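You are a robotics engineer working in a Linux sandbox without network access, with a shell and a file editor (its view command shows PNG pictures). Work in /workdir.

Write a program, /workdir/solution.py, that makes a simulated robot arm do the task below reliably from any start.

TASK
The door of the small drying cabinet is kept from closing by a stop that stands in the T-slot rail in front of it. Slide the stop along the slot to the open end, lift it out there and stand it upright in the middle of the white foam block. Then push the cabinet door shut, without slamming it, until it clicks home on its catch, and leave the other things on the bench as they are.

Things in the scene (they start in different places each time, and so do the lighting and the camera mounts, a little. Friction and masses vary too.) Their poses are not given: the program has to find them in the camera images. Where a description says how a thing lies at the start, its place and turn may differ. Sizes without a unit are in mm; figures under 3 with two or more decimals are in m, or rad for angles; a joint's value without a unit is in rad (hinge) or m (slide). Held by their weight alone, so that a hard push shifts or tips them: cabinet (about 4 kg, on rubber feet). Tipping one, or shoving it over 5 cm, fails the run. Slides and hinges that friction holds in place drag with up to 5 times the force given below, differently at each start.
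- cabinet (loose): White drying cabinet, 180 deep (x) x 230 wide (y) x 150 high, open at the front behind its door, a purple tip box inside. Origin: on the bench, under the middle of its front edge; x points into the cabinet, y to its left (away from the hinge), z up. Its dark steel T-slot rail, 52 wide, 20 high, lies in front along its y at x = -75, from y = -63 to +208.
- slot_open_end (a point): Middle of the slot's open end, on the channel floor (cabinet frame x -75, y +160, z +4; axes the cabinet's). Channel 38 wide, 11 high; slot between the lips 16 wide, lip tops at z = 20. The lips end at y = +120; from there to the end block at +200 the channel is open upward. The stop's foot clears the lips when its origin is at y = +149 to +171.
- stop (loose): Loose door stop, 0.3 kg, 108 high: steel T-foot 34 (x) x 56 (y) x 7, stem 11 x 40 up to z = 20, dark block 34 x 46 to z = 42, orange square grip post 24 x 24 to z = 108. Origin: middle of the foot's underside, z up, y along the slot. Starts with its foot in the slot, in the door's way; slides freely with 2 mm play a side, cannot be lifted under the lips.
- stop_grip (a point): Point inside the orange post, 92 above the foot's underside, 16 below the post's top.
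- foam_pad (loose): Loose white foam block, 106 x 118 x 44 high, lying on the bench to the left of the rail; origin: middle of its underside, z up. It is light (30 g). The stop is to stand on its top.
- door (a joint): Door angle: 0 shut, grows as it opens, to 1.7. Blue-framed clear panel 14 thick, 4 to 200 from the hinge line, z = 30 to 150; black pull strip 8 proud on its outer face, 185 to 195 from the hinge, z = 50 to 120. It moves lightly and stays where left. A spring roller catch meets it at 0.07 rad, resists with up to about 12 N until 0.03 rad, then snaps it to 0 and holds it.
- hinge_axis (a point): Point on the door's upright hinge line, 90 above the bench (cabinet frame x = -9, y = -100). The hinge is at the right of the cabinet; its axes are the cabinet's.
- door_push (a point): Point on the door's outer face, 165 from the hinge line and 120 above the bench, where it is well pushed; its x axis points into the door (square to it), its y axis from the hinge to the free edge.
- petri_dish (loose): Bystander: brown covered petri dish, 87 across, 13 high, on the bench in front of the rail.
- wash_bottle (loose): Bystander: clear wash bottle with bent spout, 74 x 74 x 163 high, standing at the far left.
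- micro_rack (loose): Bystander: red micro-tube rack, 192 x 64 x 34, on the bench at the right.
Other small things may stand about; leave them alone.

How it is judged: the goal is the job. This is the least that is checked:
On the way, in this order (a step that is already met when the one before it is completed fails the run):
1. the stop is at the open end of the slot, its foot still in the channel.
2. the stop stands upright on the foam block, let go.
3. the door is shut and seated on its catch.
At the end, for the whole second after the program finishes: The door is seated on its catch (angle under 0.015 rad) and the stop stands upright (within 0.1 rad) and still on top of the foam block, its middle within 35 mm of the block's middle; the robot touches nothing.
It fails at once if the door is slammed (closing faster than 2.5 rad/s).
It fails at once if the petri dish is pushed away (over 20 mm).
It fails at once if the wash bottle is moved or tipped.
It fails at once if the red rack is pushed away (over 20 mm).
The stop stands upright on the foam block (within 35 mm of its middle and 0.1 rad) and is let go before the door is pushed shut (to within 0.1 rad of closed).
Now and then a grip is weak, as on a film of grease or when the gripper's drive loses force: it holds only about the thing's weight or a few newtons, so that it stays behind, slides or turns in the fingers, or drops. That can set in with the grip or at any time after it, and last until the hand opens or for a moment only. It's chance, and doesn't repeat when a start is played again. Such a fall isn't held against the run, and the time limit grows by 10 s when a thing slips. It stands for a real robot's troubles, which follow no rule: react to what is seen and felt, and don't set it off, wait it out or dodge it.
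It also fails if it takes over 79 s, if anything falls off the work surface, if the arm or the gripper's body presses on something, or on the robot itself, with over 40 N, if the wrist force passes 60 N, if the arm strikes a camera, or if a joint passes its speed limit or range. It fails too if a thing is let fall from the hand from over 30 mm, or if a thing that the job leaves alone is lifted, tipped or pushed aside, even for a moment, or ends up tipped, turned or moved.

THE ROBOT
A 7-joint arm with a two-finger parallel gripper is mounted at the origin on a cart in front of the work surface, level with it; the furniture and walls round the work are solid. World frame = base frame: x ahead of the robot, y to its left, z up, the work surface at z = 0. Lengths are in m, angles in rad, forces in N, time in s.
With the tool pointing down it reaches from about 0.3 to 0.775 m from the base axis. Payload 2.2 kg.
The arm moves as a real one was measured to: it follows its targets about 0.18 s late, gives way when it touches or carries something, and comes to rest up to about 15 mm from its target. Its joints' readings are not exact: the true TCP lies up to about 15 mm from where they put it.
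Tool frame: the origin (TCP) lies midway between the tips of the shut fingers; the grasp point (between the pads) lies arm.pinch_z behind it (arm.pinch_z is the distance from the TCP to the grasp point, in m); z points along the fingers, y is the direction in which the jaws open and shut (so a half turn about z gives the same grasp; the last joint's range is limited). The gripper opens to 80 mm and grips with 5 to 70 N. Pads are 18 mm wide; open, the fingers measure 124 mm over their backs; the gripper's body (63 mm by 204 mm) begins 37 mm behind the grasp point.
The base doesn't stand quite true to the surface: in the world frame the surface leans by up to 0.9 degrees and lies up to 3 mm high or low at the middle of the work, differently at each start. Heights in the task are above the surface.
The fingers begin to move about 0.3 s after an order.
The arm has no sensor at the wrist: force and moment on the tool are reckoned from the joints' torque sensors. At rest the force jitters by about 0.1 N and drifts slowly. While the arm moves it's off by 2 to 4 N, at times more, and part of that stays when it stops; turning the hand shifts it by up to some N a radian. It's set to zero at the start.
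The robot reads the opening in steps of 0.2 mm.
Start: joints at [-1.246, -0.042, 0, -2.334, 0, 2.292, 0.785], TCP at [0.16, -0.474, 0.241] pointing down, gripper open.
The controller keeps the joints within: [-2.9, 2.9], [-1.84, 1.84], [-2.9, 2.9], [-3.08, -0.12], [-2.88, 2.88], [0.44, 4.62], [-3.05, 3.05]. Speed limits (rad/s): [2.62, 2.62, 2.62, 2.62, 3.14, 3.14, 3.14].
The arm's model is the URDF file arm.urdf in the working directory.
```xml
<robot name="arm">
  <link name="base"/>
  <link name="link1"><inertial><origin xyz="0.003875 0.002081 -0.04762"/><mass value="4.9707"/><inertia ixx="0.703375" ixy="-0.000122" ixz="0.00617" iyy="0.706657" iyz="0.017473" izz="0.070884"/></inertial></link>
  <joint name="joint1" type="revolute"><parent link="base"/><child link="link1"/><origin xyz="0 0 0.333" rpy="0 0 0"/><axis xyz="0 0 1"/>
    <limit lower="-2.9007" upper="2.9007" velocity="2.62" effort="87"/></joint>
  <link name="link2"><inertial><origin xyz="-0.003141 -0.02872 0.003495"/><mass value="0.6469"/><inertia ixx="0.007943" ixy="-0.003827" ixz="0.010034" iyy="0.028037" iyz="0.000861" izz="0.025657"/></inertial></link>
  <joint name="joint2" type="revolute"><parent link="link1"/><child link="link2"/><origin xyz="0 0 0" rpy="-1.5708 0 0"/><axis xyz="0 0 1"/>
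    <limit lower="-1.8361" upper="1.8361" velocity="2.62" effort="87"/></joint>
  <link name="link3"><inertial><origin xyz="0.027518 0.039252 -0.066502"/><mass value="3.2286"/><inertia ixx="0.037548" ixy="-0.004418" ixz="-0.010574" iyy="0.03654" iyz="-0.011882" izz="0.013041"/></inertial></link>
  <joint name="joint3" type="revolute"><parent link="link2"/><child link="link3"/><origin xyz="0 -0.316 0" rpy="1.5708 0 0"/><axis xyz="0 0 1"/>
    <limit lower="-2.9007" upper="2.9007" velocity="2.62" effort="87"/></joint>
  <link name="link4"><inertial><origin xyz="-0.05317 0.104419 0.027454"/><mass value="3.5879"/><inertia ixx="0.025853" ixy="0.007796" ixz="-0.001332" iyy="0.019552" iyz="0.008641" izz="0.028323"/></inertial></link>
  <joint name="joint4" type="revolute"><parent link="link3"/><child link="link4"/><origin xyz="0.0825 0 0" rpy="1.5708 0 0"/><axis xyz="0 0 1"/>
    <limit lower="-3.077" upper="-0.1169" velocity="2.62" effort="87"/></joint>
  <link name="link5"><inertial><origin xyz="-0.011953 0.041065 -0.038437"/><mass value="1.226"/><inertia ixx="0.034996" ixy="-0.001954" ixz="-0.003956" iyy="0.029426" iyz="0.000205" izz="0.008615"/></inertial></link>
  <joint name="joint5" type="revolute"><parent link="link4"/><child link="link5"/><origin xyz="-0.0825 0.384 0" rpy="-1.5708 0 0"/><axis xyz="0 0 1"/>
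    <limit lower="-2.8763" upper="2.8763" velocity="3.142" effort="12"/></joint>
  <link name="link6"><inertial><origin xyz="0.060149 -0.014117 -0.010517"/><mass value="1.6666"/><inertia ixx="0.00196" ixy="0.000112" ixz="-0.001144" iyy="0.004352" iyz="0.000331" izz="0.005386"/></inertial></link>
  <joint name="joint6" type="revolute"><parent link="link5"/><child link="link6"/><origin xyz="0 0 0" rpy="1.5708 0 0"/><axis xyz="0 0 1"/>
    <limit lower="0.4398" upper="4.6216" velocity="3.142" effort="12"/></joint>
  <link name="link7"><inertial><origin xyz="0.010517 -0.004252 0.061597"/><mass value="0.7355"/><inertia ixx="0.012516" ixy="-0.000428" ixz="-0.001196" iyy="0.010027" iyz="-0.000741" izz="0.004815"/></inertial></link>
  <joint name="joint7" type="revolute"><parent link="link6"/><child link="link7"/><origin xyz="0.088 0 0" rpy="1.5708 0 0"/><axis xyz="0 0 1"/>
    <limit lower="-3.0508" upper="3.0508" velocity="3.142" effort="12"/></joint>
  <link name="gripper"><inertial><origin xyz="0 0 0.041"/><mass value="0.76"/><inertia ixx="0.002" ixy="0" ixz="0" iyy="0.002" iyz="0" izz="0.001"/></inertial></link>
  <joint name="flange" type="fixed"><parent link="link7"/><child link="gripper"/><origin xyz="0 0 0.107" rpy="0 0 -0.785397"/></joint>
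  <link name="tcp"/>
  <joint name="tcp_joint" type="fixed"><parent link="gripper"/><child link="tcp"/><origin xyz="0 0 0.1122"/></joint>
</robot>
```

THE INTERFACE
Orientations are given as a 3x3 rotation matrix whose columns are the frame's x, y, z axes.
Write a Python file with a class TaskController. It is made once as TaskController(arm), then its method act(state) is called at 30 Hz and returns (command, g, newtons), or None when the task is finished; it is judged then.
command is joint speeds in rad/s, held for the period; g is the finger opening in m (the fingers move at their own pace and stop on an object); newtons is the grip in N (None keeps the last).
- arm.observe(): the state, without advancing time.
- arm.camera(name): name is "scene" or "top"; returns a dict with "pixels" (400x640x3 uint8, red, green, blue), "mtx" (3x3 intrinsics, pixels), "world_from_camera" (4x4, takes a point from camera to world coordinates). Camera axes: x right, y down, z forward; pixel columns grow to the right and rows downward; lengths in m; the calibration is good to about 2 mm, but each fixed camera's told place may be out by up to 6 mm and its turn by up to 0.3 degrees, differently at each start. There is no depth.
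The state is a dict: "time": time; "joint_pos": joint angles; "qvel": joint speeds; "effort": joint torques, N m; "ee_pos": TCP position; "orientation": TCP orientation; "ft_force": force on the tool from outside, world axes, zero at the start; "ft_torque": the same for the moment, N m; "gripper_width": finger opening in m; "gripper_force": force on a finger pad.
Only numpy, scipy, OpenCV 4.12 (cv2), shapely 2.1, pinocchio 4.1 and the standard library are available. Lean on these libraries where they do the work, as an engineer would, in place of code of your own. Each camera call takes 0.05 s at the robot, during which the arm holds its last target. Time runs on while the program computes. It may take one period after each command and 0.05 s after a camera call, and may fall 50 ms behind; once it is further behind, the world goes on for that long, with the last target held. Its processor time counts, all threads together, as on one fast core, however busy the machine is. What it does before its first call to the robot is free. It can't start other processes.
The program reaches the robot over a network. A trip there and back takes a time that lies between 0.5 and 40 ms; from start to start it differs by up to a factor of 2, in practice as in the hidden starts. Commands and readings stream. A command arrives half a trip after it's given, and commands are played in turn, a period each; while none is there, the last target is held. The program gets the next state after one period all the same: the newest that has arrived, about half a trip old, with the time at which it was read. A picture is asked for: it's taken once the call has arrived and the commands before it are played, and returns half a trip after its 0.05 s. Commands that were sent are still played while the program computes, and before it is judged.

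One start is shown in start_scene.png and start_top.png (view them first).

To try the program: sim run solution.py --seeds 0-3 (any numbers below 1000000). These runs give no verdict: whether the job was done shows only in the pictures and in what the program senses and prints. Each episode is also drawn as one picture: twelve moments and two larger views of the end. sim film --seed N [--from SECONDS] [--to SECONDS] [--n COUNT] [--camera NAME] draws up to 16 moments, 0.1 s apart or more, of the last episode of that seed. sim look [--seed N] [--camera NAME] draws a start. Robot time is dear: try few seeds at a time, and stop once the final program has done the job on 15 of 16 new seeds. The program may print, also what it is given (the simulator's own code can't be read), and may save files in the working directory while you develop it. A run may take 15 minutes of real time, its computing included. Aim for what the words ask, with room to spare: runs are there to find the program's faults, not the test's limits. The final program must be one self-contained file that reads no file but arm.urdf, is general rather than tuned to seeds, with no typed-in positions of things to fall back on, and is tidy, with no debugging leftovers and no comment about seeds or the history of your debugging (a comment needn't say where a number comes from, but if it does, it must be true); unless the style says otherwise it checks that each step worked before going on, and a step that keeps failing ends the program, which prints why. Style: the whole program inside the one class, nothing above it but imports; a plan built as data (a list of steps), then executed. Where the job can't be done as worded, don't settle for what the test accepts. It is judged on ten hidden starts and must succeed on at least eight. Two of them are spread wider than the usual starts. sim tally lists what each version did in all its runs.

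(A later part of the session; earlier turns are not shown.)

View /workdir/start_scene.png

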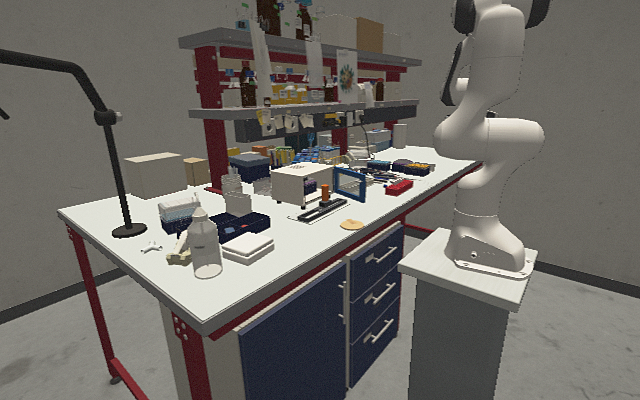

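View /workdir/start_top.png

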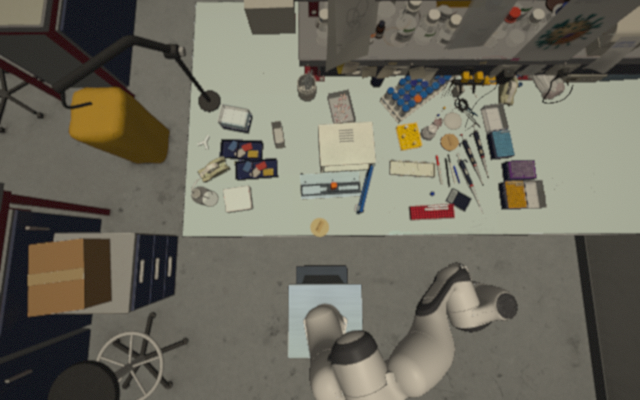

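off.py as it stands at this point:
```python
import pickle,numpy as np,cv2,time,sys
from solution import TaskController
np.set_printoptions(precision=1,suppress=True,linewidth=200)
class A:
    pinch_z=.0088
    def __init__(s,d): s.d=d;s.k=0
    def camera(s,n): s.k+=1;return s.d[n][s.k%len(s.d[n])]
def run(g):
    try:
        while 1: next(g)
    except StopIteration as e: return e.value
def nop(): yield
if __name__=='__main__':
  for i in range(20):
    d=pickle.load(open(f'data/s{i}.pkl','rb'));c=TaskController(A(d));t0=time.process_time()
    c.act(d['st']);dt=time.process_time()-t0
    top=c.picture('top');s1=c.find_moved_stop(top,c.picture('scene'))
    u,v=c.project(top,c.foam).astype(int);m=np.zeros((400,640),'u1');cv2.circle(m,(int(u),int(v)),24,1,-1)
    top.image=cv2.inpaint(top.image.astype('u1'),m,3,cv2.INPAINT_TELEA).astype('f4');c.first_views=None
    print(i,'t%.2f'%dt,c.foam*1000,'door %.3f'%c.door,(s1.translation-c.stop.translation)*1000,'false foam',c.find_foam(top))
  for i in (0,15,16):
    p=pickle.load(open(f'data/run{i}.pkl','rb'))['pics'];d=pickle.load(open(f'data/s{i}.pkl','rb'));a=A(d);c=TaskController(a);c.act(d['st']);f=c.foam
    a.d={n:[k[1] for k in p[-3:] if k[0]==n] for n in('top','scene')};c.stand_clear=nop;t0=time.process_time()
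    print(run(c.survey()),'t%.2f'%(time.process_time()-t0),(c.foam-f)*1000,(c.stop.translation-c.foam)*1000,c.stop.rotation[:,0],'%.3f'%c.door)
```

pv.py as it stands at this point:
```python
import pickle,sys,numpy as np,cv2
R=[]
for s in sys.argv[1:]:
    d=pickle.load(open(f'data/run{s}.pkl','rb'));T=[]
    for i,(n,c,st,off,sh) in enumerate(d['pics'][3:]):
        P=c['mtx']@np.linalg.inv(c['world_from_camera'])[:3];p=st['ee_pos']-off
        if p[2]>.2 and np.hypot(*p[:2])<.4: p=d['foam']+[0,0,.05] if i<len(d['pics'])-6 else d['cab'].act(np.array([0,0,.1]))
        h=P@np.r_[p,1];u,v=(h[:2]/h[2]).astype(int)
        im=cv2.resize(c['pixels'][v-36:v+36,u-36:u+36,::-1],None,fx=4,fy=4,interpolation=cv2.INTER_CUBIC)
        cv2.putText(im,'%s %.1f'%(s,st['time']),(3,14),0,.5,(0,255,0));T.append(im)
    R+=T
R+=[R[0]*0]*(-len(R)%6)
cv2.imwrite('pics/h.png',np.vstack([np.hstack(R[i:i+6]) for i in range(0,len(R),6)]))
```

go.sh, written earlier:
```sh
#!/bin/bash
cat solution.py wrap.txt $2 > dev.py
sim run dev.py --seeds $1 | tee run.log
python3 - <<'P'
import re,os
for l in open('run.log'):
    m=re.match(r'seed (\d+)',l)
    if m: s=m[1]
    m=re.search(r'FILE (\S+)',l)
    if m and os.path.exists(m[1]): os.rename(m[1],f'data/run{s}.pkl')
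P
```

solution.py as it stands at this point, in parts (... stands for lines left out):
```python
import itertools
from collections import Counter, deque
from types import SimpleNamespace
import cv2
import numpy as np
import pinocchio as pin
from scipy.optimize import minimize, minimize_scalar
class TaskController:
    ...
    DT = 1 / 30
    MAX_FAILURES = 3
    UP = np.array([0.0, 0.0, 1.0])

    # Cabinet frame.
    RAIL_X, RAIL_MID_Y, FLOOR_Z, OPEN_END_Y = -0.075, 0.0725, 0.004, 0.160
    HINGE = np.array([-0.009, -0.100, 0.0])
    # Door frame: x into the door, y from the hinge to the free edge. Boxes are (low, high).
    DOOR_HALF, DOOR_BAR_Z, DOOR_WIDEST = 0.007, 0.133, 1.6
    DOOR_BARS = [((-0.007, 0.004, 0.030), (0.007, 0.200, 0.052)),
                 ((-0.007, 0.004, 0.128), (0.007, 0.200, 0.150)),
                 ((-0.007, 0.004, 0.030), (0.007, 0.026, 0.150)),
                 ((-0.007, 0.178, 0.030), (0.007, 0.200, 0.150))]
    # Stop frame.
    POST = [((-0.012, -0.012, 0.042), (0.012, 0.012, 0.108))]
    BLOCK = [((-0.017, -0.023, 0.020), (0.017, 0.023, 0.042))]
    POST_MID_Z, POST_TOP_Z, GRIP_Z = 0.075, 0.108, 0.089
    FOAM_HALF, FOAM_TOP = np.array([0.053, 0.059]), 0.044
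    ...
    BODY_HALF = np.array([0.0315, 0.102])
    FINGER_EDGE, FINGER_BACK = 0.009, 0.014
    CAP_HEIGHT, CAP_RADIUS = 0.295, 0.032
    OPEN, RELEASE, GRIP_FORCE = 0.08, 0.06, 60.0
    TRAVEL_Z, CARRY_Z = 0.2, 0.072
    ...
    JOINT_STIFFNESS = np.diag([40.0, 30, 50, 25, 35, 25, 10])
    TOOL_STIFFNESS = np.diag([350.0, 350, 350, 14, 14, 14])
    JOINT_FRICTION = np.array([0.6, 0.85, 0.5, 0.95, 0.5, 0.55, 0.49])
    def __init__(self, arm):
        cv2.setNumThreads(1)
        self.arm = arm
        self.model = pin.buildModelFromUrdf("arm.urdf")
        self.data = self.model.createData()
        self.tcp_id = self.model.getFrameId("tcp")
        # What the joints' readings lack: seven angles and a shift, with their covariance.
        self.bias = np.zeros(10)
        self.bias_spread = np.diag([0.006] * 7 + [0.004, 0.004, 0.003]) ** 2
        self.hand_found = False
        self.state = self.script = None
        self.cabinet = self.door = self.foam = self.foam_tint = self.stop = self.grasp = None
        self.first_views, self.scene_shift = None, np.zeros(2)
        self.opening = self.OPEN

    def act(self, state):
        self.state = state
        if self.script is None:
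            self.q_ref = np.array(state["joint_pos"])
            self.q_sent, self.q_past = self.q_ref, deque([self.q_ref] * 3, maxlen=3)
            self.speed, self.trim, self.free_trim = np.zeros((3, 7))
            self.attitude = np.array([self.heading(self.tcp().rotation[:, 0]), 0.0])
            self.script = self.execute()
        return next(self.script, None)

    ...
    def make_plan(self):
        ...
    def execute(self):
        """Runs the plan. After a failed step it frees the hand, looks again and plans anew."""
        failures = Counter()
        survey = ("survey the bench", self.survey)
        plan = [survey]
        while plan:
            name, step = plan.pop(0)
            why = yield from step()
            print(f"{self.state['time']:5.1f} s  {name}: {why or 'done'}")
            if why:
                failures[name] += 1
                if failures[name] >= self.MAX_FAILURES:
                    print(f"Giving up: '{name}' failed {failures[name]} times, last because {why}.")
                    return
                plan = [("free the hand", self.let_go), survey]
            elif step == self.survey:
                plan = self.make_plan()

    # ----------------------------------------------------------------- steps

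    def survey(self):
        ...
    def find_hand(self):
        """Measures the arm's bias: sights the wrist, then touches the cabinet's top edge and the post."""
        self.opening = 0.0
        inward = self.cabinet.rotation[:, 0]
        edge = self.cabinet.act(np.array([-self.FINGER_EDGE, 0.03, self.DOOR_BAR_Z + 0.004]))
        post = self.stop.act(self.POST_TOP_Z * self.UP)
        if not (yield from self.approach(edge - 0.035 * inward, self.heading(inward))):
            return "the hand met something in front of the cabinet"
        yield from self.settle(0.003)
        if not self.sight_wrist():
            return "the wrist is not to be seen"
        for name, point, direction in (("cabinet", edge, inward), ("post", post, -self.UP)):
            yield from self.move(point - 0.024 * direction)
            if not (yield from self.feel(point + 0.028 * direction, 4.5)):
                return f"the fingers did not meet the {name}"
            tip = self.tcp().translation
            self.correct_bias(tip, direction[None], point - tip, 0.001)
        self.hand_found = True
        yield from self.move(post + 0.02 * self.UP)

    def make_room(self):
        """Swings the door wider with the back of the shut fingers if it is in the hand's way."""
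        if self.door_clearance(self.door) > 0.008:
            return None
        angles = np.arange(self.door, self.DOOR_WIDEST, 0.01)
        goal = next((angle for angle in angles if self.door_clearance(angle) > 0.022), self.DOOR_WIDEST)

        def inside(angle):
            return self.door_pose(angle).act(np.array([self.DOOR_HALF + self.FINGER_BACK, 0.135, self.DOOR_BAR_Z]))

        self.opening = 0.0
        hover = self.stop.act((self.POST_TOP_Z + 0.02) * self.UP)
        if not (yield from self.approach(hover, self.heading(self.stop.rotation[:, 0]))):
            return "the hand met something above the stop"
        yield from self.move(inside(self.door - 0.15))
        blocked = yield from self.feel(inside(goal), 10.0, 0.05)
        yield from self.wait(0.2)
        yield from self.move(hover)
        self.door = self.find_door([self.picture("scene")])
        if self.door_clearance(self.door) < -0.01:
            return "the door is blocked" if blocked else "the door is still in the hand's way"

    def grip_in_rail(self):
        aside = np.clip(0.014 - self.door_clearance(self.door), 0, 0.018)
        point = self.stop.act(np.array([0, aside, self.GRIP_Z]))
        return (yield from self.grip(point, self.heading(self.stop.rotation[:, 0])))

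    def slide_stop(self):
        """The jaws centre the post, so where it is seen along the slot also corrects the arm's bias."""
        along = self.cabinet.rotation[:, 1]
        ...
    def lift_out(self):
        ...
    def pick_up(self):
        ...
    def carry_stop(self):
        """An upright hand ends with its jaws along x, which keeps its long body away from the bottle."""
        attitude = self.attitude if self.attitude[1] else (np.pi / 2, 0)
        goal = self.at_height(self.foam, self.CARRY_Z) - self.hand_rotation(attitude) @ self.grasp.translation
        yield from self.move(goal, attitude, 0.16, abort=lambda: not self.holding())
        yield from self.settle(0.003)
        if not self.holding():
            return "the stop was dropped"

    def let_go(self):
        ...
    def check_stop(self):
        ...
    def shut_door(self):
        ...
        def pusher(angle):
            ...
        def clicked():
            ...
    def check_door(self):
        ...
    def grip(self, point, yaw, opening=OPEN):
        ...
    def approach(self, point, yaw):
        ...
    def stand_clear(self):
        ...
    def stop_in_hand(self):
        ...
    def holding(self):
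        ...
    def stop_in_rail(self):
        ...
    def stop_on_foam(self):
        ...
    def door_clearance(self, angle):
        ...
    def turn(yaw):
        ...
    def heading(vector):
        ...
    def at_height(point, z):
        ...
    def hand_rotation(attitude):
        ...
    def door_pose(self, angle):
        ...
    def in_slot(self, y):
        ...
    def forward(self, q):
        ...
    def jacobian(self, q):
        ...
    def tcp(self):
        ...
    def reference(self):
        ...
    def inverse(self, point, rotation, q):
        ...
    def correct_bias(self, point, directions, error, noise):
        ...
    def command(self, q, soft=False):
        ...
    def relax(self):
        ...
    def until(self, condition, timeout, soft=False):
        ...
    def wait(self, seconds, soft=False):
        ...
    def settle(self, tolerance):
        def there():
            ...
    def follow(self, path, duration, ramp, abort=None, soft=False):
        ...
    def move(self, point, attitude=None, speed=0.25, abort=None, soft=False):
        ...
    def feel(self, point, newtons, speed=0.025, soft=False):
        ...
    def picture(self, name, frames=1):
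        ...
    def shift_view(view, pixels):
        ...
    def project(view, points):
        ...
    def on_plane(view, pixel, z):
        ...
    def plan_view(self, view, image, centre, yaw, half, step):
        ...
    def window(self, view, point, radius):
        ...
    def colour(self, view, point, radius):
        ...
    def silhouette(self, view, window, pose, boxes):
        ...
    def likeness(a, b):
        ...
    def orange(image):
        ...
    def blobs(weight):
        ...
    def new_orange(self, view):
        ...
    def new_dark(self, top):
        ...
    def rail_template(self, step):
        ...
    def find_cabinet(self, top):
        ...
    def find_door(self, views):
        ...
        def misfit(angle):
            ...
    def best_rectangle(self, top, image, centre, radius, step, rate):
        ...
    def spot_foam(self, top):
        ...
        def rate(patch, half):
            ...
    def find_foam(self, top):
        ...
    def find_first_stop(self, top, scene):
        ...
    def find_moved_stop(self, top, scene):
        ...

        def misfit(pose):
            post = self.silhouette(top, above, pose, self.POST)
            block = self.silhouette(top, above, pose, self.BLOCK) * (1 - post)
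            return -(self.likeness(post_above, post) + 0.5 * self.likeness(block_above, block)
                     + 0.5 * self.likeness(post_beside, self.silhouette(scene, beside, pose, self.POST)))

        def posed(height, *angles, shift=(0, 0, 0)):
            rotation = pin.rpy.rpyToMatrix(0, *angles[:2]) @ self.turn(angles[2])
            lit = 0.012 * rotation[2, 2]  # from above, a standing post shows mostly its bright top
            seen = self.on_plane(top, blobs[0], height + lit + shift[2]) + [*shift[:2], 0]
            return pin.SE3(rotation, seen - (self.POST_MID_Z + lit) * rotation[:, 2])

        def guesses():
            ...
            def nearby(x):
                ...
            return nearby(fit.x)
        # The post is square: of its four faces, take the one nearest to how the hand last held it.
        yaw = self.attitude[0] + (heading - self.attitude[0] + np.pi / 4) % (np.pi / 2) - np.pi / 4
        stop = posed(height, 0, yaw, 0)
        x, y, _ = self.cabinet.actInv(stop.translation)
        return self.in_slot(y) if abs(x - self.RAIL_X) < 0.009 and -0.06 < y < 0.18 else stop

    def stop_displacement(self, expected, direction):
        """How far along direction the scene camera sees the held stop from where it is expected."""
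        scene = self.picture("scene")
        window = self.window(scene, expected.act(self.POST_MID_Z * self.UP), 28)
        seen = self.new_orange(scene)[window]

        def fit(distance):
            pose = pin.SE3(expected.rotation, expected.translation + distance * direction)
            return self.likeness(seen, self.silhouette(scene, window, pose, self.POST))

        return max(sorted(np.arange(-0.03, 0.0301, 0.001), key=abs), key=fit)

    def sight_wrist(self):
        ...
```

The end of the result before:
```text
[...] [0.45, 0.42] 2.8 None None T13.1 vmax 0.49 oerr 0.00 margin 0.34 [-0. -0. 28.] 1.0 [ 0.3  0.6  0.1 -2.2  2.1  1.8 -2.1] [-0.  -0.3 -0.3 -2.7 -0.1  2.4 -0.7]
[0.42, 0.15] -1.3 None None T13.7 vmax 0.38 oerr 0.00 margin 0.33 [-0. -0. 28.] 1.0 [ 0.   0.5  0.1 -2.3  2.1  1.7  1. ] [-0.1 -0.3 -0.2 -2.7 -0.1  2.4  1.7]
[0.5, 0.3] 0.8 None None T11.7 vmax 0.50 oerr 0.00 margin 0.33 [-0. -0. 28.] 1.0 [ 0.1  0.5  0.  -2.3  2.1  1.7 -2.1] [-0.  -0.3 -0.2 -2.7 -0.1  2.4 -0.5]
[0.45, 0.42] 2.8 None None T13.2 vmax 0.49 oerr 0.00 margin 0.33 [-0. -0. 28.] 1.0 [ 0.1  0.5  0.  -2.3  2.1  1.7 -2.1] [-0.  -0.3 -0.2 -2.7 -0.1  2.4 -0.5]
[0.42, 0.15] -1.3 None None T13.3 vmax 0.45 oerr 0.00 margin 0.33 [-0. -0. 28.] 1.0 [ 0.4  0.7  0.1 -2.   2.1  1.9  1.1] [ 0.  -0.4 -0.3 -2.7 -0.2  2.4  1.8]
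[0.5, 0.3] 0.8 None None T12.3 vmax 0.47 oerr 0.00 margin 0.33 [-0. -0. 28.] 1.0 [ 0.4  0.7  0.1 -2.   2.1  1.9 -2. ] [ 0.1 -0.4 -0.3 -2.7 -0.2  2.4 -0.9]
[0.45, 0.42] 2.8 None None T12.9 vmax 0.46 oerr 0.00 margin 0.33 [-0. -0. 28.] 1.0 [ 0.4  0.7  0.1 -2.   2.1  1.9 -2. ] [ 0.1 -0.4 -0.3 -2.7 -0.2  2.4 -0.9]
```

```bash
cd /workdir; ./go.sh 6-7 hC.txt | grep -v residual; cp $(ls -t pics/film_*_7.png | head -1) pics/h.png
```

View /workdir/pics/h.png

```text
seed 6: ran (60.2 s, 0.51 s of it while the program computed)
  peaks (forces smoothed over 0.04 s; joint_speed as a share of its limit): {'wrist_N': 20.25, 'joint_speed': 0.55}
  printed:
            cab [623.9 -95.2] door 1.462 foam [439. 387.] stop-foam [ 112. -433.  -40.] axis [0. 0. 1.] yaw -0.05
      0.0 s  survey the bench: done
      8.5 s  find the hand: done
      8.5 s  make room beside the door: done
     11.8 s  grip the stop: done
     14.0 s  slide the stop to the open end: done
     16.0 s  lift the stop out: done
     18.6 s  carry the stop to the foam: the stop was dropped
     20.1 s  free the hand: done
            cab [624.1 -95.2] door 1.461 foam [432. 395.] stop-foam [  50. -111.  -31.] axis [ 0.91 -0.42  0.03] yaw 1.14
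     22.7 s  survey the bench: done
     37.2 s  pick the stop up again: done
     38.0 s  carry the stop to the foam: done
     44.5 s  stand the stop on the foam: done
            cab [624.1 -95.3] door 1.460 foam [434. 394.] stop-foam [ 2. -6.  0.] axis [0. 0. 1.] yaw 1.31
     47.0 s  check the stop: done
     56.9 s  push the door shut: done
            cab [626.4 -95.5] door -0.008 foam [434. 394.] stop-foam [ 2. -6.  0.] axis [0. 0. 1.] yaw -0.26
     58.6 s  check the door: done
    FILE data/r19532.pkl bias [-0.  8.  1. -6.  2. -4.  0. -2.  0. -2.] disp [1, 2, 0, 0]
seed 7: ran (59.26 s, 0.57 s of it while the program computed)
  peaks (forces smoothed over 0.04 s; joint_speed as a share of its limit): {'wrist_N': 21.58, 'joint_speed': 0.51}
  printed:
            cab [647.2 -61.1] door 1.497 foam [496. 312.] stop-foam [  83. -309.  -40.] axis [0. 0. 1.] yaw -0.11
      0.0 s  survey the bench: done
      8.5 s  find the hand: done
      8.5 s  make room beside the door: done
     11.9 s  grip the stop: done
     13.9 s  slide the stop to the open end: done
     15.9 s  lift the stop out: done
     18.3 s  carry the stop to the foam: the stop was dropped
     19.8 s  free the hand: done
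            cab [647.3 -61.1] door 1.493 foam [495. 317.] stop-foam [ 33. -83.  -7.] axis [ 0.8  -0.58 -0.15] yaw 0.94
     22.1 s  survey the bench: done
     35.8 s  pick the stop up again: done
     36.6 s  carry the stop to the foam: done
     43.6 s  stand the stop on the foam: done
            cab [647.3 -61.1] door 1.494 foam [495. 317.] stop-foam [6. 9. 0.] axis [0. 0. 1.] yaw 1.31
     45.8 s  check the stop: done
     55.9 s  push the door shut: done
            cab [648.4 -61. ] door 0.014 foam [495. 317.] stop-foam [6. 9. 0.] axis [0. 0. 1.] yaw -0.26
     57.6 s  check the door: done
    FILE data/r771095.pkl bias [-0.  7.  1. -5.  2. -3.  0. -1.  0. -2.] disp [2, 1, -1, -1]
seed 6 drawn, picture: /workdir/pics/film_33_6.png
seed 7 drawn, picture: /workdir/pics/film_33_7.png
2 run
```

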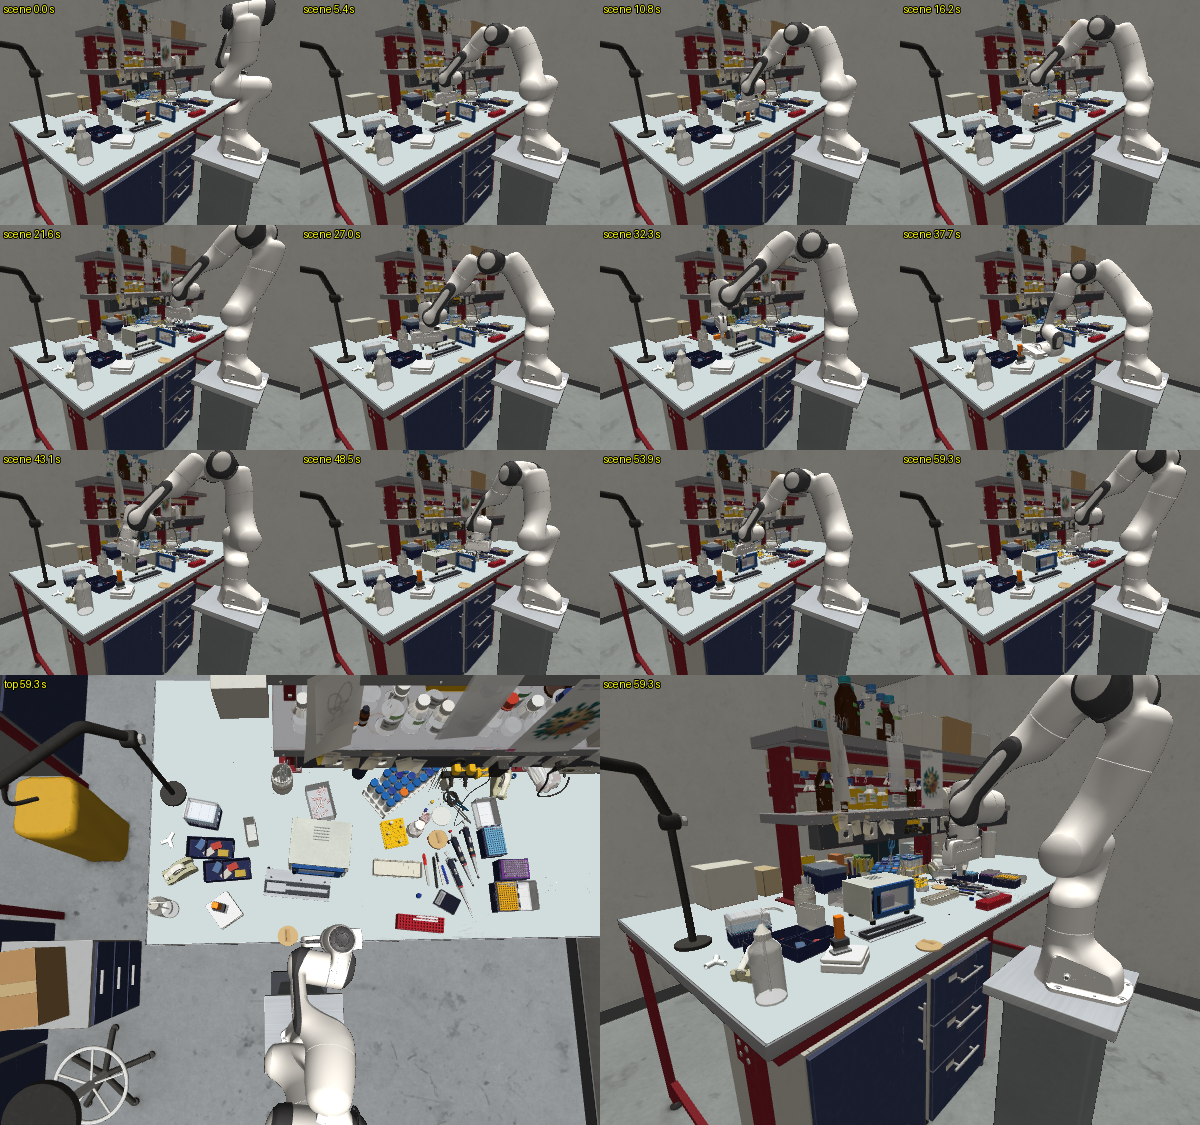

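```bash
cd /workdir; cat > rk.py <<'E'
from off import *
from shapely import LineString,MultiPoint
o=[]
for i in range(20):
    d=pickle.load(open(f'data/s{i}.pkl','rb'));c=TaskController(A(d));c.act(d['st']);t=c.picture('top');r,g,b=np.moveaxis(t.image,-1,0)
    P=np.array([c.on_plane(t,p[::-1],.03)[:2] for p in np.argwhere((r>1.8*g)&(r>1.6*b)&(r>70))]);P=P[(P[:,0]<.55)&(P[:,0]>.3)&(P[:,1]<-.2)]
    D=c.door_pose(1.62);o.append((round(LineString([D.act(np.array([-.015,y,0]))[:2] for y in(0,.2)]).distance(MultiPoint(P))*1000),round(P[:,1].max()*1000)))
print(o)
E
python3 rk.py | tail -1
cat > hD.txt <<'E'
_sd = TaskController.stop_displacement
def _f(s, e, d):
    r = _sd(s, e, d)
    if d[2] < -.5 and s.tcp().translation[2] > .13 and not hasattr(s, '_once'): s._once = 1; return .012
    return r
TaskController.stop_displacement = _f
E
(cat hk.txt; echo "DROP=1
def TRIG(s): return s.tcp().translation[2] > .146 and s.cabinet.actInv(s.tcp().translation)[1] > .1605") > hE.txt
./go.sh 8 hD.txt | grep -v residual;  ./go.sh 9 hE.txt | grep -v residual; python3 pv.py 9
```

View /workdir/pics/h.png

```text
[(217, -375), (88, -349), (165, -342), (188, -422), (221, -375), (87, -333), (170, -380), (223, -386), (228, -404), (128, -363), (147, -391), (253, -388), (140, -362), (185, -361), (55, -349), (234, -384), (272, -418), (137, -385), (211, -366), (224, -368)]
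seed 8: ran (54.23 s, 0.53 s of it while the program computed)
  peaks (forces smoothed over 0.04 s; joint_speed as a share of its limit): {'wrist_N': 21.09, 'joint_speed': 0.49}
  printed:
            cab [611.6 -28.5] door 1.290 foam [456. 295.] stop-foam [  77. -300.  -40.] axis [0. 0. 1.] yaw 0.12
      0.0 s  survey the bench: done
      8.7 s  find the hand: done
     12.1 s  make room beside the door: done
     15.7 s  grip the stop: done
     18.0 s  slide the stop to the open end: done
     19.9 s  lift the stop out: the stop slipped in the fingers
     24.6 s  free the hand: done
            cab [611.6 -29.5] door 1.553 foam [456. 295.] stop-foam [  62. -173.  -40.] axis [0. 0. 1.] yaw 0.11
     26.3 s  survey the bench: done
     26.3 s  make room beside the door: done
     32.0 s  grip the stop: done
     32.0 s  slide the stop to the open end: done
     33.9 s  lift the stop out: done
     35.9 s  carry the stop to the foam: done
     38.6 s  stand the stop on the foam: done
            cab [611.6 -29.1] door 1.562 foam [456. 295.] stop-foam [-1.  4.  0.] axis [0. 0. 1.] yaw 1.57
     40.8 s  check the stop: done
     51.0 s  push the door shut: done
            cab [612.8 -29. ] door -0.005 foam [456. 295.] stop-foam [-1.  4.  0.] axis [0. 0. 1.] yaw 0.00
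     52.6 s  check the door: done
    FILE data/r69422.pkl bias [-2.  7. -1. -7.  2. -7. -0. -1. -1. -0.] disp [4, -1, 2, 1, 0, 2, 1]
seed 8 drawn, picture: /workdir/pics/film_34_8.png
1 run
seed 9: ran (54.72 s, 0.62 s of it while the program computed)
  peaks (forces smoothed over 0.04 s; joint_speed as a share of its limit): {'wrist_N': 23.41, 'joint_speed': 0.56}
  printed:
            cab [637.9 -89.6] door 1.258 foam [449. 253.] stop-foam [ 108. -292.  -40.] axis [0. 0. 1.] yaw 0.11
      0.0 s  survey the bench: done
      8.4 s  find the hand: done
      8.4 s  make room beside the door: done
     11.7 s  grip the stop: done
     13.7 s  slide the stop to the open end: done
     15.9 s  lift the stop out: done
     18.1 s  carry the stop to the foam: the stop was dropped
     19.6 s  free the hand: done
            cab [637.9 -89.5] door 1.257 foam [443. 262.] stop-foam [  59. -127.  -22.] axis [-0.31  0.86  0.39] yaw -2.79
     21.5 s  survey the bench: done
     32.9 s  pick the stop up again: done
     33.8 s  carry the stop to the foam: done
     39.9 s  stand the stop on the foam: done
            cab [637.9 -89.5] door 1.257 foam [442. 263.] stop-foam [10.  1.  0.] axis [0. 0. 1.] yaw 1.31
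     41.9 s  check the stop: done
     51.5 s  push the door shut: done
            cab [638.4 -89.8] door -0.004 foam [442. 263.] stop-foam [10.  1.  0.] axis [0. 0. 1.] yaw -0.26
     53.1 s  check the door: done
    FILE data/r122194.pkl bias [ 1.  7.  2. -3.  1. -5. -0.  3.  1. -1.] disp [1, 3, 3, 3]
seed 9 drawn, picture: /workdir/pics/film_35_9.png
1 run
```

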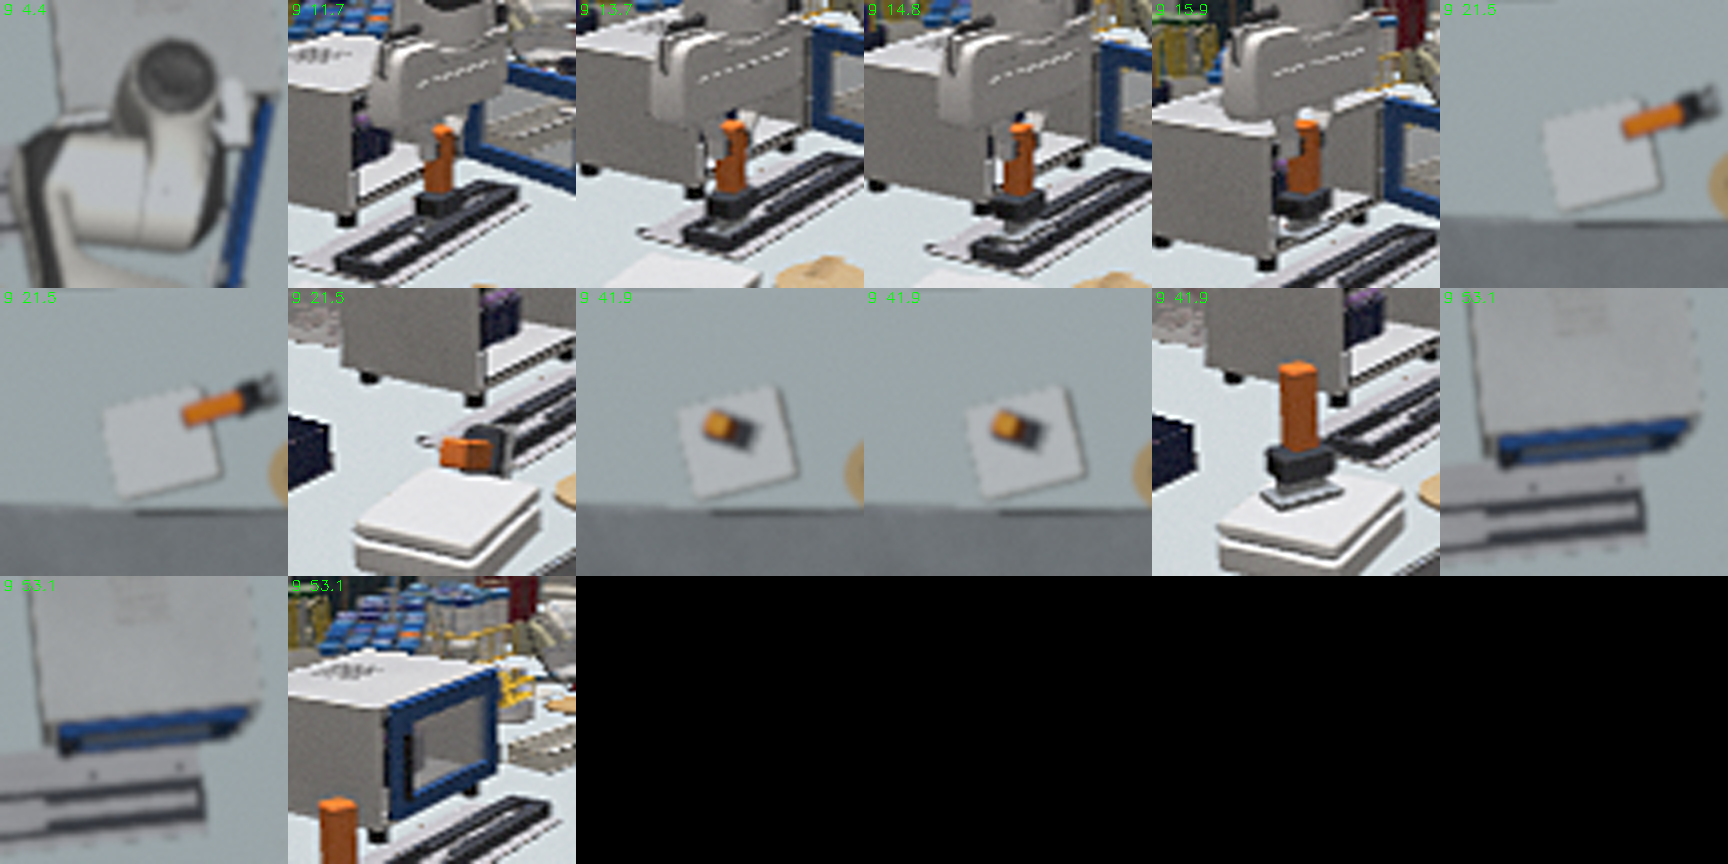

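```bash
cd /workdir; python3 - <<'E'
s=open('solution.py').read()
def rep(a,b):
    global s
    assert s.count(a)==1,a
    s=s.replace(a,b)
rep("0.007, 0.133, 1.6\n","0.007, 0.133, 1.62\n")
rep("if self.door_clearance(self.door) < -0.01:","if self.door_clearance(self.door) < -0.014:")
rep("self.door_clearance(self.door), 0, 0.018)","self.door_clearance(self.door), 0, 0.02)")
rep("point + 0.028 * direction, 4.5)","point + 0.028 * direction, 5.5)")
rep('''                plan = self.make_plan()
''','''                plan = self.make_plan()
        off_middle = np.linalg.norm((self.stop.translation - self.foam)[:2])
        print(f"Finished: door seen at {self.door:.3f} rad, stop {1000 * off_middle:.0f} mm from the foam's middle.")
''')
rep('''    def grip_in_rail(self):
''','''    def grip_in_rail(self):
        """Close to the door the hand keeps a little aside; closing then draws the stop to it."""
''')
a=s.index("        def posed(height");b=s.index("    def stop_displacement")
s=s[:a]+'''        def posed(height, tilt, heading, spin, shift=(0, 0, 0)):
            """The stop with its post on the blob, the post's middle at this height."""
            rotation = pin.rpy.rpyToMatrix(0, tilt, heading) @ self.turn(spin)
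            lit = 0.012 * rotation[2, 2]  # from above, a standing post shows mostly its bright top
            seen = self.on_plane(top, blobs[0], height + lit + shift[2]) + [*shift[:2], 0]
            return pin.SE3(rotation, seen - (self.POST_MID_Z + lit) * rotation[:, 2])

        def from_foam(height):
            return np.linalg.norm((self.on_plane(top, blobs[0], height) - self.foam)[:2])

        rests = [(self.POST_MID_Z, 0.0), (0.016, np.pi / 2)]
        on_bench = [(height, tilt) for height, tilt in rests if from_foam(height) > 0.05]
        on_foam = [(height + self.FOAM_TOP, tilt) for height, tilt in rests if from_foam(height) < 0.11]
        guesses = [(*rest, heading, spin) for rest in on_bench + on_foam
                   for heading in np.arange(0, 2 * np.pi, np.pi / 12) for spin in (0, np.pi / 2)]
        height, tilt, heading, spin = min(guesses, key=lambda guess: misfit(posed(*guess)))
        if tilt:
            def nearby(x):
                return posed(height, tilt + 0.25 * x[3], heading + 0.1 * x[4], spin, x[:3] * [0.004, 0.004, 0.012])

            fit = minimize(lambda x: misfit(nearby(x)) + 0.004 * x @ x, np.zeros(5), method="Nelder-Mead",
                           options={"initial_simplex": np.vstack([np.zeros(5), np.eye(5)]), "maxfev": 200})
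            return nearby(fit.x)
        # The post is square: of its four faces, take the one that the hand is most nearly turned to.
        yaw = self.attitude[0] + (heading - self.attitude[0] + np.pi / 4) % (np.pi / 2) - np.pi / 4
        stop = posed(height, 0, yaw, 0)
        x, y, _ = self.cabinet.actInv(stop.translation)
        return self.in_slot(y) if abs(x - self.RAIL_X) < 0.009 and -0.06 < y < 0.18 else stop

'''+s[b:]
rep('''        self.state = self.script = None
''','''        self.state = self.script = self.attitude = None
        self.q_ref = self.q_sent = self.q_past = None
        self.speed, self.trim, self.free_trim = np.zeros((3, 7))
''')
rep('''            self.speed, self.trim, self.free_trim = np.zeros((3, 7))
            self.attitude''','''            self.attitude''')
open('solution.py','w').write(s)
E
awk 'length>120' solution.py; python3 -m pyflakes solution.py 2>&1 | head; sed -n 1,345p solution.py; ./go.sh 10 | grep -v resid; ./go.sh 19 | grep -v resid
```

```text
import itertools
from collections import Counter, deque
from types import SimpleNamespace

import cv2
import numpy as np
import pinocchio as pin
from scipy.optimize import minimize, minimize_scalar


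class TaskController:
    """Takes the stop out of its rail, stands it on the foam and shuts the cabinet door.

    Positions are in the world as the top camera sees it, with the bench at z = 0; poses are
    pin.SE3. The hand's attitude is (yaw, pitch): its jaws always open level, and pitch 0 is
    straight down. A step is a generator of commands that returns None, or why it failed.
    """

    DT = 1 / 30
    MAX_FAILURES = 3
    UP = np.array([0.0, 0.0, 1.0])

    # Cabinet frame.
    RAIL_X, RAIL_MID_Y, FLOOR_Z, OPEN_END_Y = -0.075, 0.0725, 0.004, 0.160
    HINGE = np.array([-0.009, -0.100, 0.0])
    # Door frame: x into the door, y from the hinge to the free edge. Boxes are (low, high).
    DOOR_HALF, DOOR_BAR_Z, DOOR_WIDEST = 0.007, 0.133, 1.62
    DOOR_BARS = [((-0.007, 0.004, 0.030), (0.007, 0.200, 0.052)),
                 ((-0.007, 0.004, 0.128), (0.007, 0.200, 0.150)),
                 ((-0.007, 0.004, 0.030), (0.007, 0.026, 0.150)),
                 ((-0.007, 0.178, 0.030), (0.007, 0.200, 0.150))]
    # Stop frame.
    POST = [((-0.012, -0.012, 0.042), (0.012, 0.012, 0.108))]
    BLOCK = [((-0.017, -0.023, 0.020), (0.017, 0.023, 0.042))]
    POST_MID_Z, POST_TOP_Z, GRIP_Z = 0.075, 0.108, 0.089
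    FOAM_HALF, FOAM_TOP = np.array([0.053, 0.059]), 0.044
    # Hand. The cap is the dark disc on top of the wrist, on the tool's axis.
    BODY_HALF = np.array([0.0315, 0.102])
    FINGER_EDGE, FINGER_BACK = 0.009, 0.014
    CAP_HEIGHT, CAP_RADIUS = 0.295, 0.032
    OPEN, RELEASE, GRIP_FORCE = 0.08, 0.06, 60.0
    TRAVEL_Z, CARRY_Z = 0.2, 0.072
    # Approximate model of the arm's servo, for feed-forward.
    JOINT_STIFFNESS = np.diag([40.0, 30, 50, 25, 35, 25, 10])
    TOOL_STIFFNESS = np.diag([350.0, 350, 350, 14, 14, 14])
    JOINT_FRICTION = np.array([0.6, 0.85, 0.5, 0.95, 0.5, 0.55, 0.49])

    def __init__(self, arm):
        cv2.setNumThreads(1)
        self.arm = arm
        self.model = pin.buildModelFromUrdf("arm.urdf")
        self.data = self.model.createData()
        self.tcp_id = self.model.getFrameId("tcp")
        # What the joints' readings lack: seven angles and a shift, with their covariance.
        self.bias = np.zeros(10)
        self.bias_spread = np.diag([0.006] * 7 + [0.004, 0.004, 0.003]) ** 2
        self.hand_found = False
        self.state = self.script = self.attitude = None
        self.q_ref = self.q_sent = self.q_past = None
        self.speed, self.trim, self.free_trim = np.zeros((3, 7))
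        self.cabinet = self.door = self.foam = self.foam_tint = self.stop = self.grasp = None
        self.first_views, self.scene_shift = None, np.zeros(2)
        self.opening = self.OPEN

    def act(self, state):
        self.state = state
        if self.script is None:
            self.q_ref = np.array(state["joint_pos"])
            self.q_sent, self.q_past = self.q_ref, deque([self.q_ref] * 3, maxlen=3)
            self.attitude = np.array([self.heading(self.tcp().rotation[:, 0]), 0.0])
            self.script = self.execute()
        return next(self.script, None)

    # ------------------------------------------------------------------ plan

    def make_plan(self):
        """The steps that remain, given where the survey found the stop."""
        plan = []
        if self.stop_in_rail():
            if not self.hand_found:
                plan += [("find the hand", self.find_hand)]
            plan += [("make room beside the door", self.make_room),
                     ("grip the stop", self.grip_in_rail),
                     ("slide the stop to the open end", self.slide_stop),
                     ("lift the stop out", self.lift_out)]
        elif not self.stop_on_foam():
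            plan += [("pick the stop up again", self.pick_up)]
        if plan:
            plan += [("carry the stop to the foam", self.carry_stop),
                     ("stand the stop on the foam", self.let_go),
                     ("check the stop", self.check_stop)]
        return plan + [("push the door shut", self.shut_door), ("check the door", self.check_door)]

    def execute(self):
        """Runs the plan. After a failed step it frees the hand, looks again and plans anew."""
        failures = Counter()
        survey = ("survey the bench", self.survey)
        plan = [survey]
        while plan:
            name, step = plan.pop(0)
            why = yield from step()
            print(f"{self.state['time']:5.1f} s  {name}: {why or 'done'}")
            if why:
                failures[name] += 1
                if failures[name] >= self.MAX_FAILURES:
                    print(f"Giving up: '{name}' failed {failures[name]} times, last because {why}.")
                    return
                plan = [("free the hand", self.let_go), survey]
            elif step == self.survey:
                plan = self.make_plan()
        off_middle = np.linalg.norm((self.stop.translation - self.foam)[:2])
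        print(f"Finished: door seen at {self.door:.3f} rad, stop {1000 * off_middle:.0f} mm from the foam's middle.")

    # ----------------------------------------------------------------- steps

    def survey(self):
        """Finds the cabinet, the door, the foam and the stop, with the arm out of the way."""
        if self.first_views:
            yield from self.stand_clear()
        top, scene = self.picture("top", 2), self.picture("scene")
        cabinet = self.find_cabinet(top)
        if cabinet is None:
            return "the rail is not to be seen"
        self.cabinet = cabinet
        foam = self.find_foam(top)
        if foam is None:
            return "the foam block is not to be seen"
        self.foam = foam
        stop = self.find_moved_stop(top, scene) if self.first_views else self.find_first_stop(top, scene)
        if stop is None:
            return "the stop is not to be seen"
        self.stop = stop
        self.door = self.find_door([top, scene])

    def find_hand(self):
        """Measures the arm's bias: sights the wrist, then touches the cabinet's top edge and the post."""
        self.opening = 0.0
        inward = self.cabinet.rotation[:, 0]
        edge = self.cabinet.act(np.array([-self.FINGER_EDGE, 0.03, self.DOOR_BAR_Z + 0.004]))
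        post = self.stop.act(self.POST_TOP_Z * self.UP)
        if not (yield from self.approach(edge - 0.035 * inward, self.heading(inward))):
            return "the hand met something in front of the cabinet"
        yield from self.settle(0.003)
        if not self.sight_wrist():
            return "the wrist is not to be seen"
        for name, point, direction in (("cabinet", edge, inward), ("post", post, -self.UP)):
            yield from self.move(point - 0.024 * direction)
            if not (yield from self.feel(point + 0.028 * direction, 5.5)):
                return f"the fingers did not meet the {name}"
            tip = self.tcp().translation
            self.correct_bias(tip, direction[None], point - tip, 0.001)
        self.hand_found = True
        yield from self.move(post + 0.02 * self.UP)

    def make_room(self):
        """Swings the door wider with the back of the shut fingers if it is in the hand's way."""
        if self.door_clearance(self.door) > 0.008:
            return None
        angles = np.arange(self.door, self.DOOR_WIDEST, 0.01)
        goal = next((angle for angle in angles if self.door_clearance(angle) > 0.022), self.DOOR_WIDEST)

        def inside(angle):
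            return self.door_pose(angle).act(np.array([self.DOOR_HALF + self.FINGER_BACK, 0.135, self.DOOR_BAR_Z]))

        self.opening = 0.0
        hover = self.stop.act((self.POST_TOP_Z + 0.02) * self.UP)
        if not (yield from self.approach(hover, self.heading(self.stop.rotation[:, 0]))):
            return "the hand met something above the stop"
        yield from self.move(inside(self.door - 0.15))
        blocked = yield from self.feel(inside(goal), 10.0, 0.05)
        yield from self.wait(0.2)
        yield from self.move(hover)
        self.door = self.find_door([self.picture("scene")])
        if self.door_clearance(self.door) < -0.014:
            return "the door is blocked" if blocked else "the door is still in the hand's way"

    def grip_in_rail(self):
        """Close to the door the hand keeps a little aside; closing then draws the stop to it."""
        aside = np.clip(0.014 - self.door_clearance(self.door), 0, 0.02)
        point = self.stop.act(np.array([0, aside, self.GRIP_Z]))
        return (yield from self.grip(point, self.heading(self.stop.rotation[:, 0])))

    def slide_stop(self):
        """The jaws centre the post, so where it is seen along the slot also corrects the arm's bias."""
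        along = self.cabinet.rotation[:, 1]
        for _ in range(4):
            tip = self.tcp().translation
            place = self.cabinet.actInv(tip)[1]
            further = self.stop_displacement(self.in_slot(place), along)
            self.correct_bias(tip, along[None], further * along, 0.002)
            self.stop = self.in_slot(self.cabinet.actInv(self.tcp().translation)[1])
            left = self.OPEN_END_Y - place - further
            if abs(left) < 0.005:
                return None
            if (yield from self.feel(self.reference().translation + left * along, 15.0, 0.07, soft=True)):
                return "the stop jams in the slot"
            yield from self.wait(0.3, soft=True)
            if not self.holding():
                return "the stop slipped from the fingers"
        return "the stop does not reach the open end"

    def lift_out(self):
        """Lifts a little to try the grip, while the rail still guides the foot, and then clear."""
        start = self.tcp().translation
        self.grasp = self.stop_in_hand()
        for height, speed in ((0.014, 0.04), (self.CARRY_Z - self.FLOOR_Z, 0.08)):
            if (yield from self.feel(start + height * self.UP, 14.0, speed)):
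                return "the foot is caught in the rail"
            yield from self.settle(0.003)
            if not self.holding() or self.stop_displacement(self.tcp() * self.grasp, -self.UP) > 0.007:
                return "the stop slipped in the fingers"

    def pick_up(self):
        """Takes a stop that has left the hand; one that has fallen over is turned upright in the air."""
        axis = self.stop.rotation[:, 2]
        if axis[2] > 0.995:
            why = yield from self.grip(self.stop.act(self.GRIP_Z * self.UP), self.heading(self.stop.rotation[:, 0]))
            if why:
                return why
            yield from self.move(self.at_height(self.reference().translation, self.CARRY_Z + self.GRIP_Z), speed=0.1)
        else:
            mid_range = self.heading(self.stop.translation) + np.pi / 4
            off_middle = (self.heading(axis) - mid_range + np.pi) % (2 * np.pi) - np.pi
            half_turn = abs(off_middle) > 2.3  # near the last joint's limit, take the same grasp the other way round
            yaw = mid_range + off_middle - half_turn * np.copysign(np.pi, off_middle)
            point = self.stop.act((self.GRIP_Z - 0.024 * (1 - axis[2] ** 2)) * self.UP)
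            why = yield from self.grip(self.at_height(point, max(point[2], 0.018)), yaw, 0.05)
            if why:
                return why
            # The wrist ends up between the foam and the robot, clear of the bottle and the door.
            outward, tilt = self.heading(self.foam), np.arccos(axis[2])
            turned = (outward + 0.75 - np.pi, tilt) if half_turn else (outward + 0.75, -tilt)
            above = self.at_height(self.foam, self.TRAVEL_Z)
            for point, attitude in ((self.at_height(point, self.TRAVEL_Z), (yaw, 0)),
                                    (above, (max(turned[0], outward - 1.8), 0)), (above, turned)):
                yield from self.move(point, attitude, 0.16, abort=lambda: not self.holding())
        if not self.holding():
            return "the stop slipped from the fingers"

    def carry_stop(self):
        """An upright hand ends with its jaws along x, which keeps its long body away from the bottle."""
        attitude = self.attitude if self.attitude[1] else (np.pi / 2, 0)
        goal = self.at_height(self.foam, self.CARRY_Z) - self.hand_rotation(attitude) @ self.grasp.translation
        yield from self.move(goal, attitude, 0.16, abort=lambda: not self.holding())
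        yield from self.settle(0.003)
        if not self.holding():
            return "the stop was dropped"

    def let_go(self):
        """Lowers what the hand holds until it rests, opens, and draws the hand back and up."""
        if self.grasp is not None:
            if self.holding():
                floor = self.at_height(self.reference().translation, 0.005)
                if not (yield from self.feel(floor, 6.0, 0.03)):
                    return "the stop met nothing to rest on"
                yield from self.wait(0.2)
            self.opening = self.RELEASE
            if not (yield from self.until(lambda: self.state["gripper_width"] > self.RELEASE - 0.008, 2.0)):
                return "the fingers do not open"
            self.grasp = None
        if self.attitude[1]:
            yield from self.move(self.reference().act(-0.04 * self.UP))
        yield from self.move(self.at_height(self.reference().translation, self.TRAVEL_Z))
        yield from self.move(self.reference().translation, (np.clip(self.attitude[0], -1.1, 3.5), 0))

    def check_stop(self):
        why = yield from self.survey()
        if why or not self.stop_on_foam():
            return why or "the stop does not stand in the middle of the foam"

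    def shut_door(self):
        """Sweeps the door round with the shut fingertips, then presses it slowly through its catch."""
        def pusher(angle):
            door = self.door_pose(angle)
            point = door.act(np.array([-self.DOOR_HALF - self.FINGER_EDGE, 0.175, self.DOOR_BAR_Z]))
            return point, (self.heading(door.rotation[:, 0]), -0.25)

        self.opening = 0.0
        first, last = max(self.door, 0) + 0.2, 0.15
        point, attitude = pusher(first)
        yield from self.move(self.at_height(point, self.TRAVEL_Z), attitude)
        if (yield from self.feel(point, 8.0, 0.08)):
            return "the hand met something behind the door"
        before = np.array(self.state["ft_force"])
        if (yield from self.follow(lambda u: pusher(first + u * (last - first)), (first - last) / 0.4, 0.6,
                                   lambda: np.linalg.norm(self.state["ft_force"] - before) > 20)):
            self.relax()
            return "the door is blocked"
        yield from self.wait(0.2)

        inward = self.cabinet.rotation[:, 0]
        before, pressed = np.array(self.state["ft_force"]), []

        def clicked():
            """The catch holds the fingers still while the force builds up, then lets them through."""
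            force = (before - self.state["ft_force"]) @ inward
            if pressed or force > 6:
                pressed.append(self.tcp().translation @ inward)
            return force > 30 or (pressed and pressed[-1] - pressed[0] > 0.007)

        self.free_trim = self.trim.copy()
        yield from self.move(self.reference().translation + 0.09 * inward, speed=0.022, abort=clicked)
        self.relax()
        yield from self.move(self.tcp().translation - 0.02 * inward)
        yield from self.move(self.at_height(self.reference().translation, self.TRAVEL_Z))

    def check_door(self):
        why = yield from self.check_stop()
        if why or self.door > 0.032:
            return why or "the door is not on its catch"

    # ---------------------------------------------------------- parts of steps

    def grip(self, point, yaw, opening=OPEN):
        """Comes straight down and closes the fingers with the pads at point."""
        goal = point - self.arm.pinch_z * self.UP
        self.opening = opening
        if not (yield from self.approach(self.at_height(goal, max(goal[2] + 0.048, 0.08)), yaw)):
            return "the hand met something above the stop"
        if not (yield from self.until(lambda: self.state["gripper_width"] > opening - 0.008, 1.5)):
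            return "the fingers do not open"
        yield from self.settle(0.002)
        if (yield from self.feel(goal, 8.0, 0.05)) and self.tcp().translation[2] > goal[2] + 0.008:
            return "the hand met something on the way down"
        yield from self.settle(0.002)
        self.opening = 0.0
        self.grasp = self.stop_in_hand()
        yield from self.wait(0.5)
        yield from self.until(lambda: self.state["gripper_force"] > 0.5 * self.GRIP_FORCE, 1.2, soft=True)
        yield from self.wait(0.15, soft=True)
        if not self.holding():
            return "the post is not between the fingers"

    def approach(self, point, yaw):
        """Goes to point, from afar over the top of everything; False if something is in the way."""
        if np.linalg.norm((point - self.reference().translation)[:2]) < 0.04:
            yield from self.move(point, (yaw, 0))
            return True
        yield from self.move(self.at_height(point, self.TRAVEL_Z), (yaw, 0), 0.3)
        return not (yield from self.feel(point, 10.0, 0.08))

    def stand_clear(self):
        """Takes the hand to the robot's side of the hinge, out of both cameras' way."""
        hinge = self.cabinet.act(self.HINGE)
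        spot = self.at_height(0.38 * hinge / np.linalg.norm(hinge), self.TRAVEL_Z + 0.01)
seed 10: ran (42.75 s, 0.46 s of it while the program computed)
  peaks (forces smoothed over 0.04 s; joint_speed as a share of its limit): {'wrist_N': 19.92, 'joint_speed': 0.43}
  printed:
            cab [ 597.3 -112.7] door 1.287 foam [479. 403.] stop-foam [  43. -498.  -40.] axis [0. 0. 1.] yaw 0.05
      0.0 s  survey the bench: done
      8.6 s  find the hand: done
     12.2 s  make room beside the door: done
     16.4 s  grip the stop: done
     18.9 s  slide the stop to the open end: done
     20.9 s  lift the stop out: done
     23.7 s  carry the stop to the foam: done
     26.4 s  stand the stop on the foam: done
            cab [ 597.3 -112.8] door 1.604 foam [479. 403.] stop-foam [1. 5. 0.] axis [0. 0. 1.] yaw 1.57
     29.1 s  check the stop: done
     39.6 s  push the door shut: done
            cab [ 598.7 -113. ] door -0.004 foam [479. 403.] stop-foam [1. 5. 0.] axis [0. 0. 1.] yaw 0.00
     41.1 s  check the door: done
    Finished: door seen at -0.004 rad, stop 5 mm from the foam's middle.
    FILE data/r210089.pkl bias [ 1.  7.  2. -6.  2. -5. -0. -2.  1. -1.] disp [2, 3, -1, -2]
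seed 10 drawn, picture: /workdir/pics/film_36_10.png
1 run
seed 19: ran (37.49 s, 0.38 s of it while the program computed)
  peaks (forces smoothed over 0.04 s; joint_speed as a share of its limit): {'wrist_N': 21.41, 'joint_speed': 0.33}
  printed:
            cab [601.6 -48.5] door 1.350 foam [470. 459.] stop-foam [  66. -445.  -40.] axis [0. 0. 1.] yaw -0.17
      0.0 s  survey the bench: done
      8.9 s  find the hand: done
      8.9 s  make room beside the door: done
     12.2 s  grip the stop: done
     14.4 s  slide the stop to the open end: done
     16.3 s  lift the stop out: done
     19.1 s  carry the stop to the foam: done
     22.0 s  stand the stop on the foam: done
            cab [601.6 -48.8] door 1.340 foam [470. 461.] stop-foam [-1.  7.  0.] axis [0. 0. 1.] yaw 1.31
     24.8 s  check the stop: done
     34.2 s  push the door shut: done
            cab [602.7 -48.7] door 0.003 foam [470. 461.] stop-foam [-1.  7.  0.] axis [0. 0. 1.] yaw -0.26
     35.9 s  check the door: done
    Finished: door seen at 0.003 rad, stop 7 mm from the foam's middle.
    FILE data/r693711.pkl bias [ 3.  7.  5. -3.  3. -3.  0.  1.  3. -2.] disp [3, 2, 0, -1]
seed 19 drawn, picture: /workdir/pics/film_37_19.png
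1 run
```

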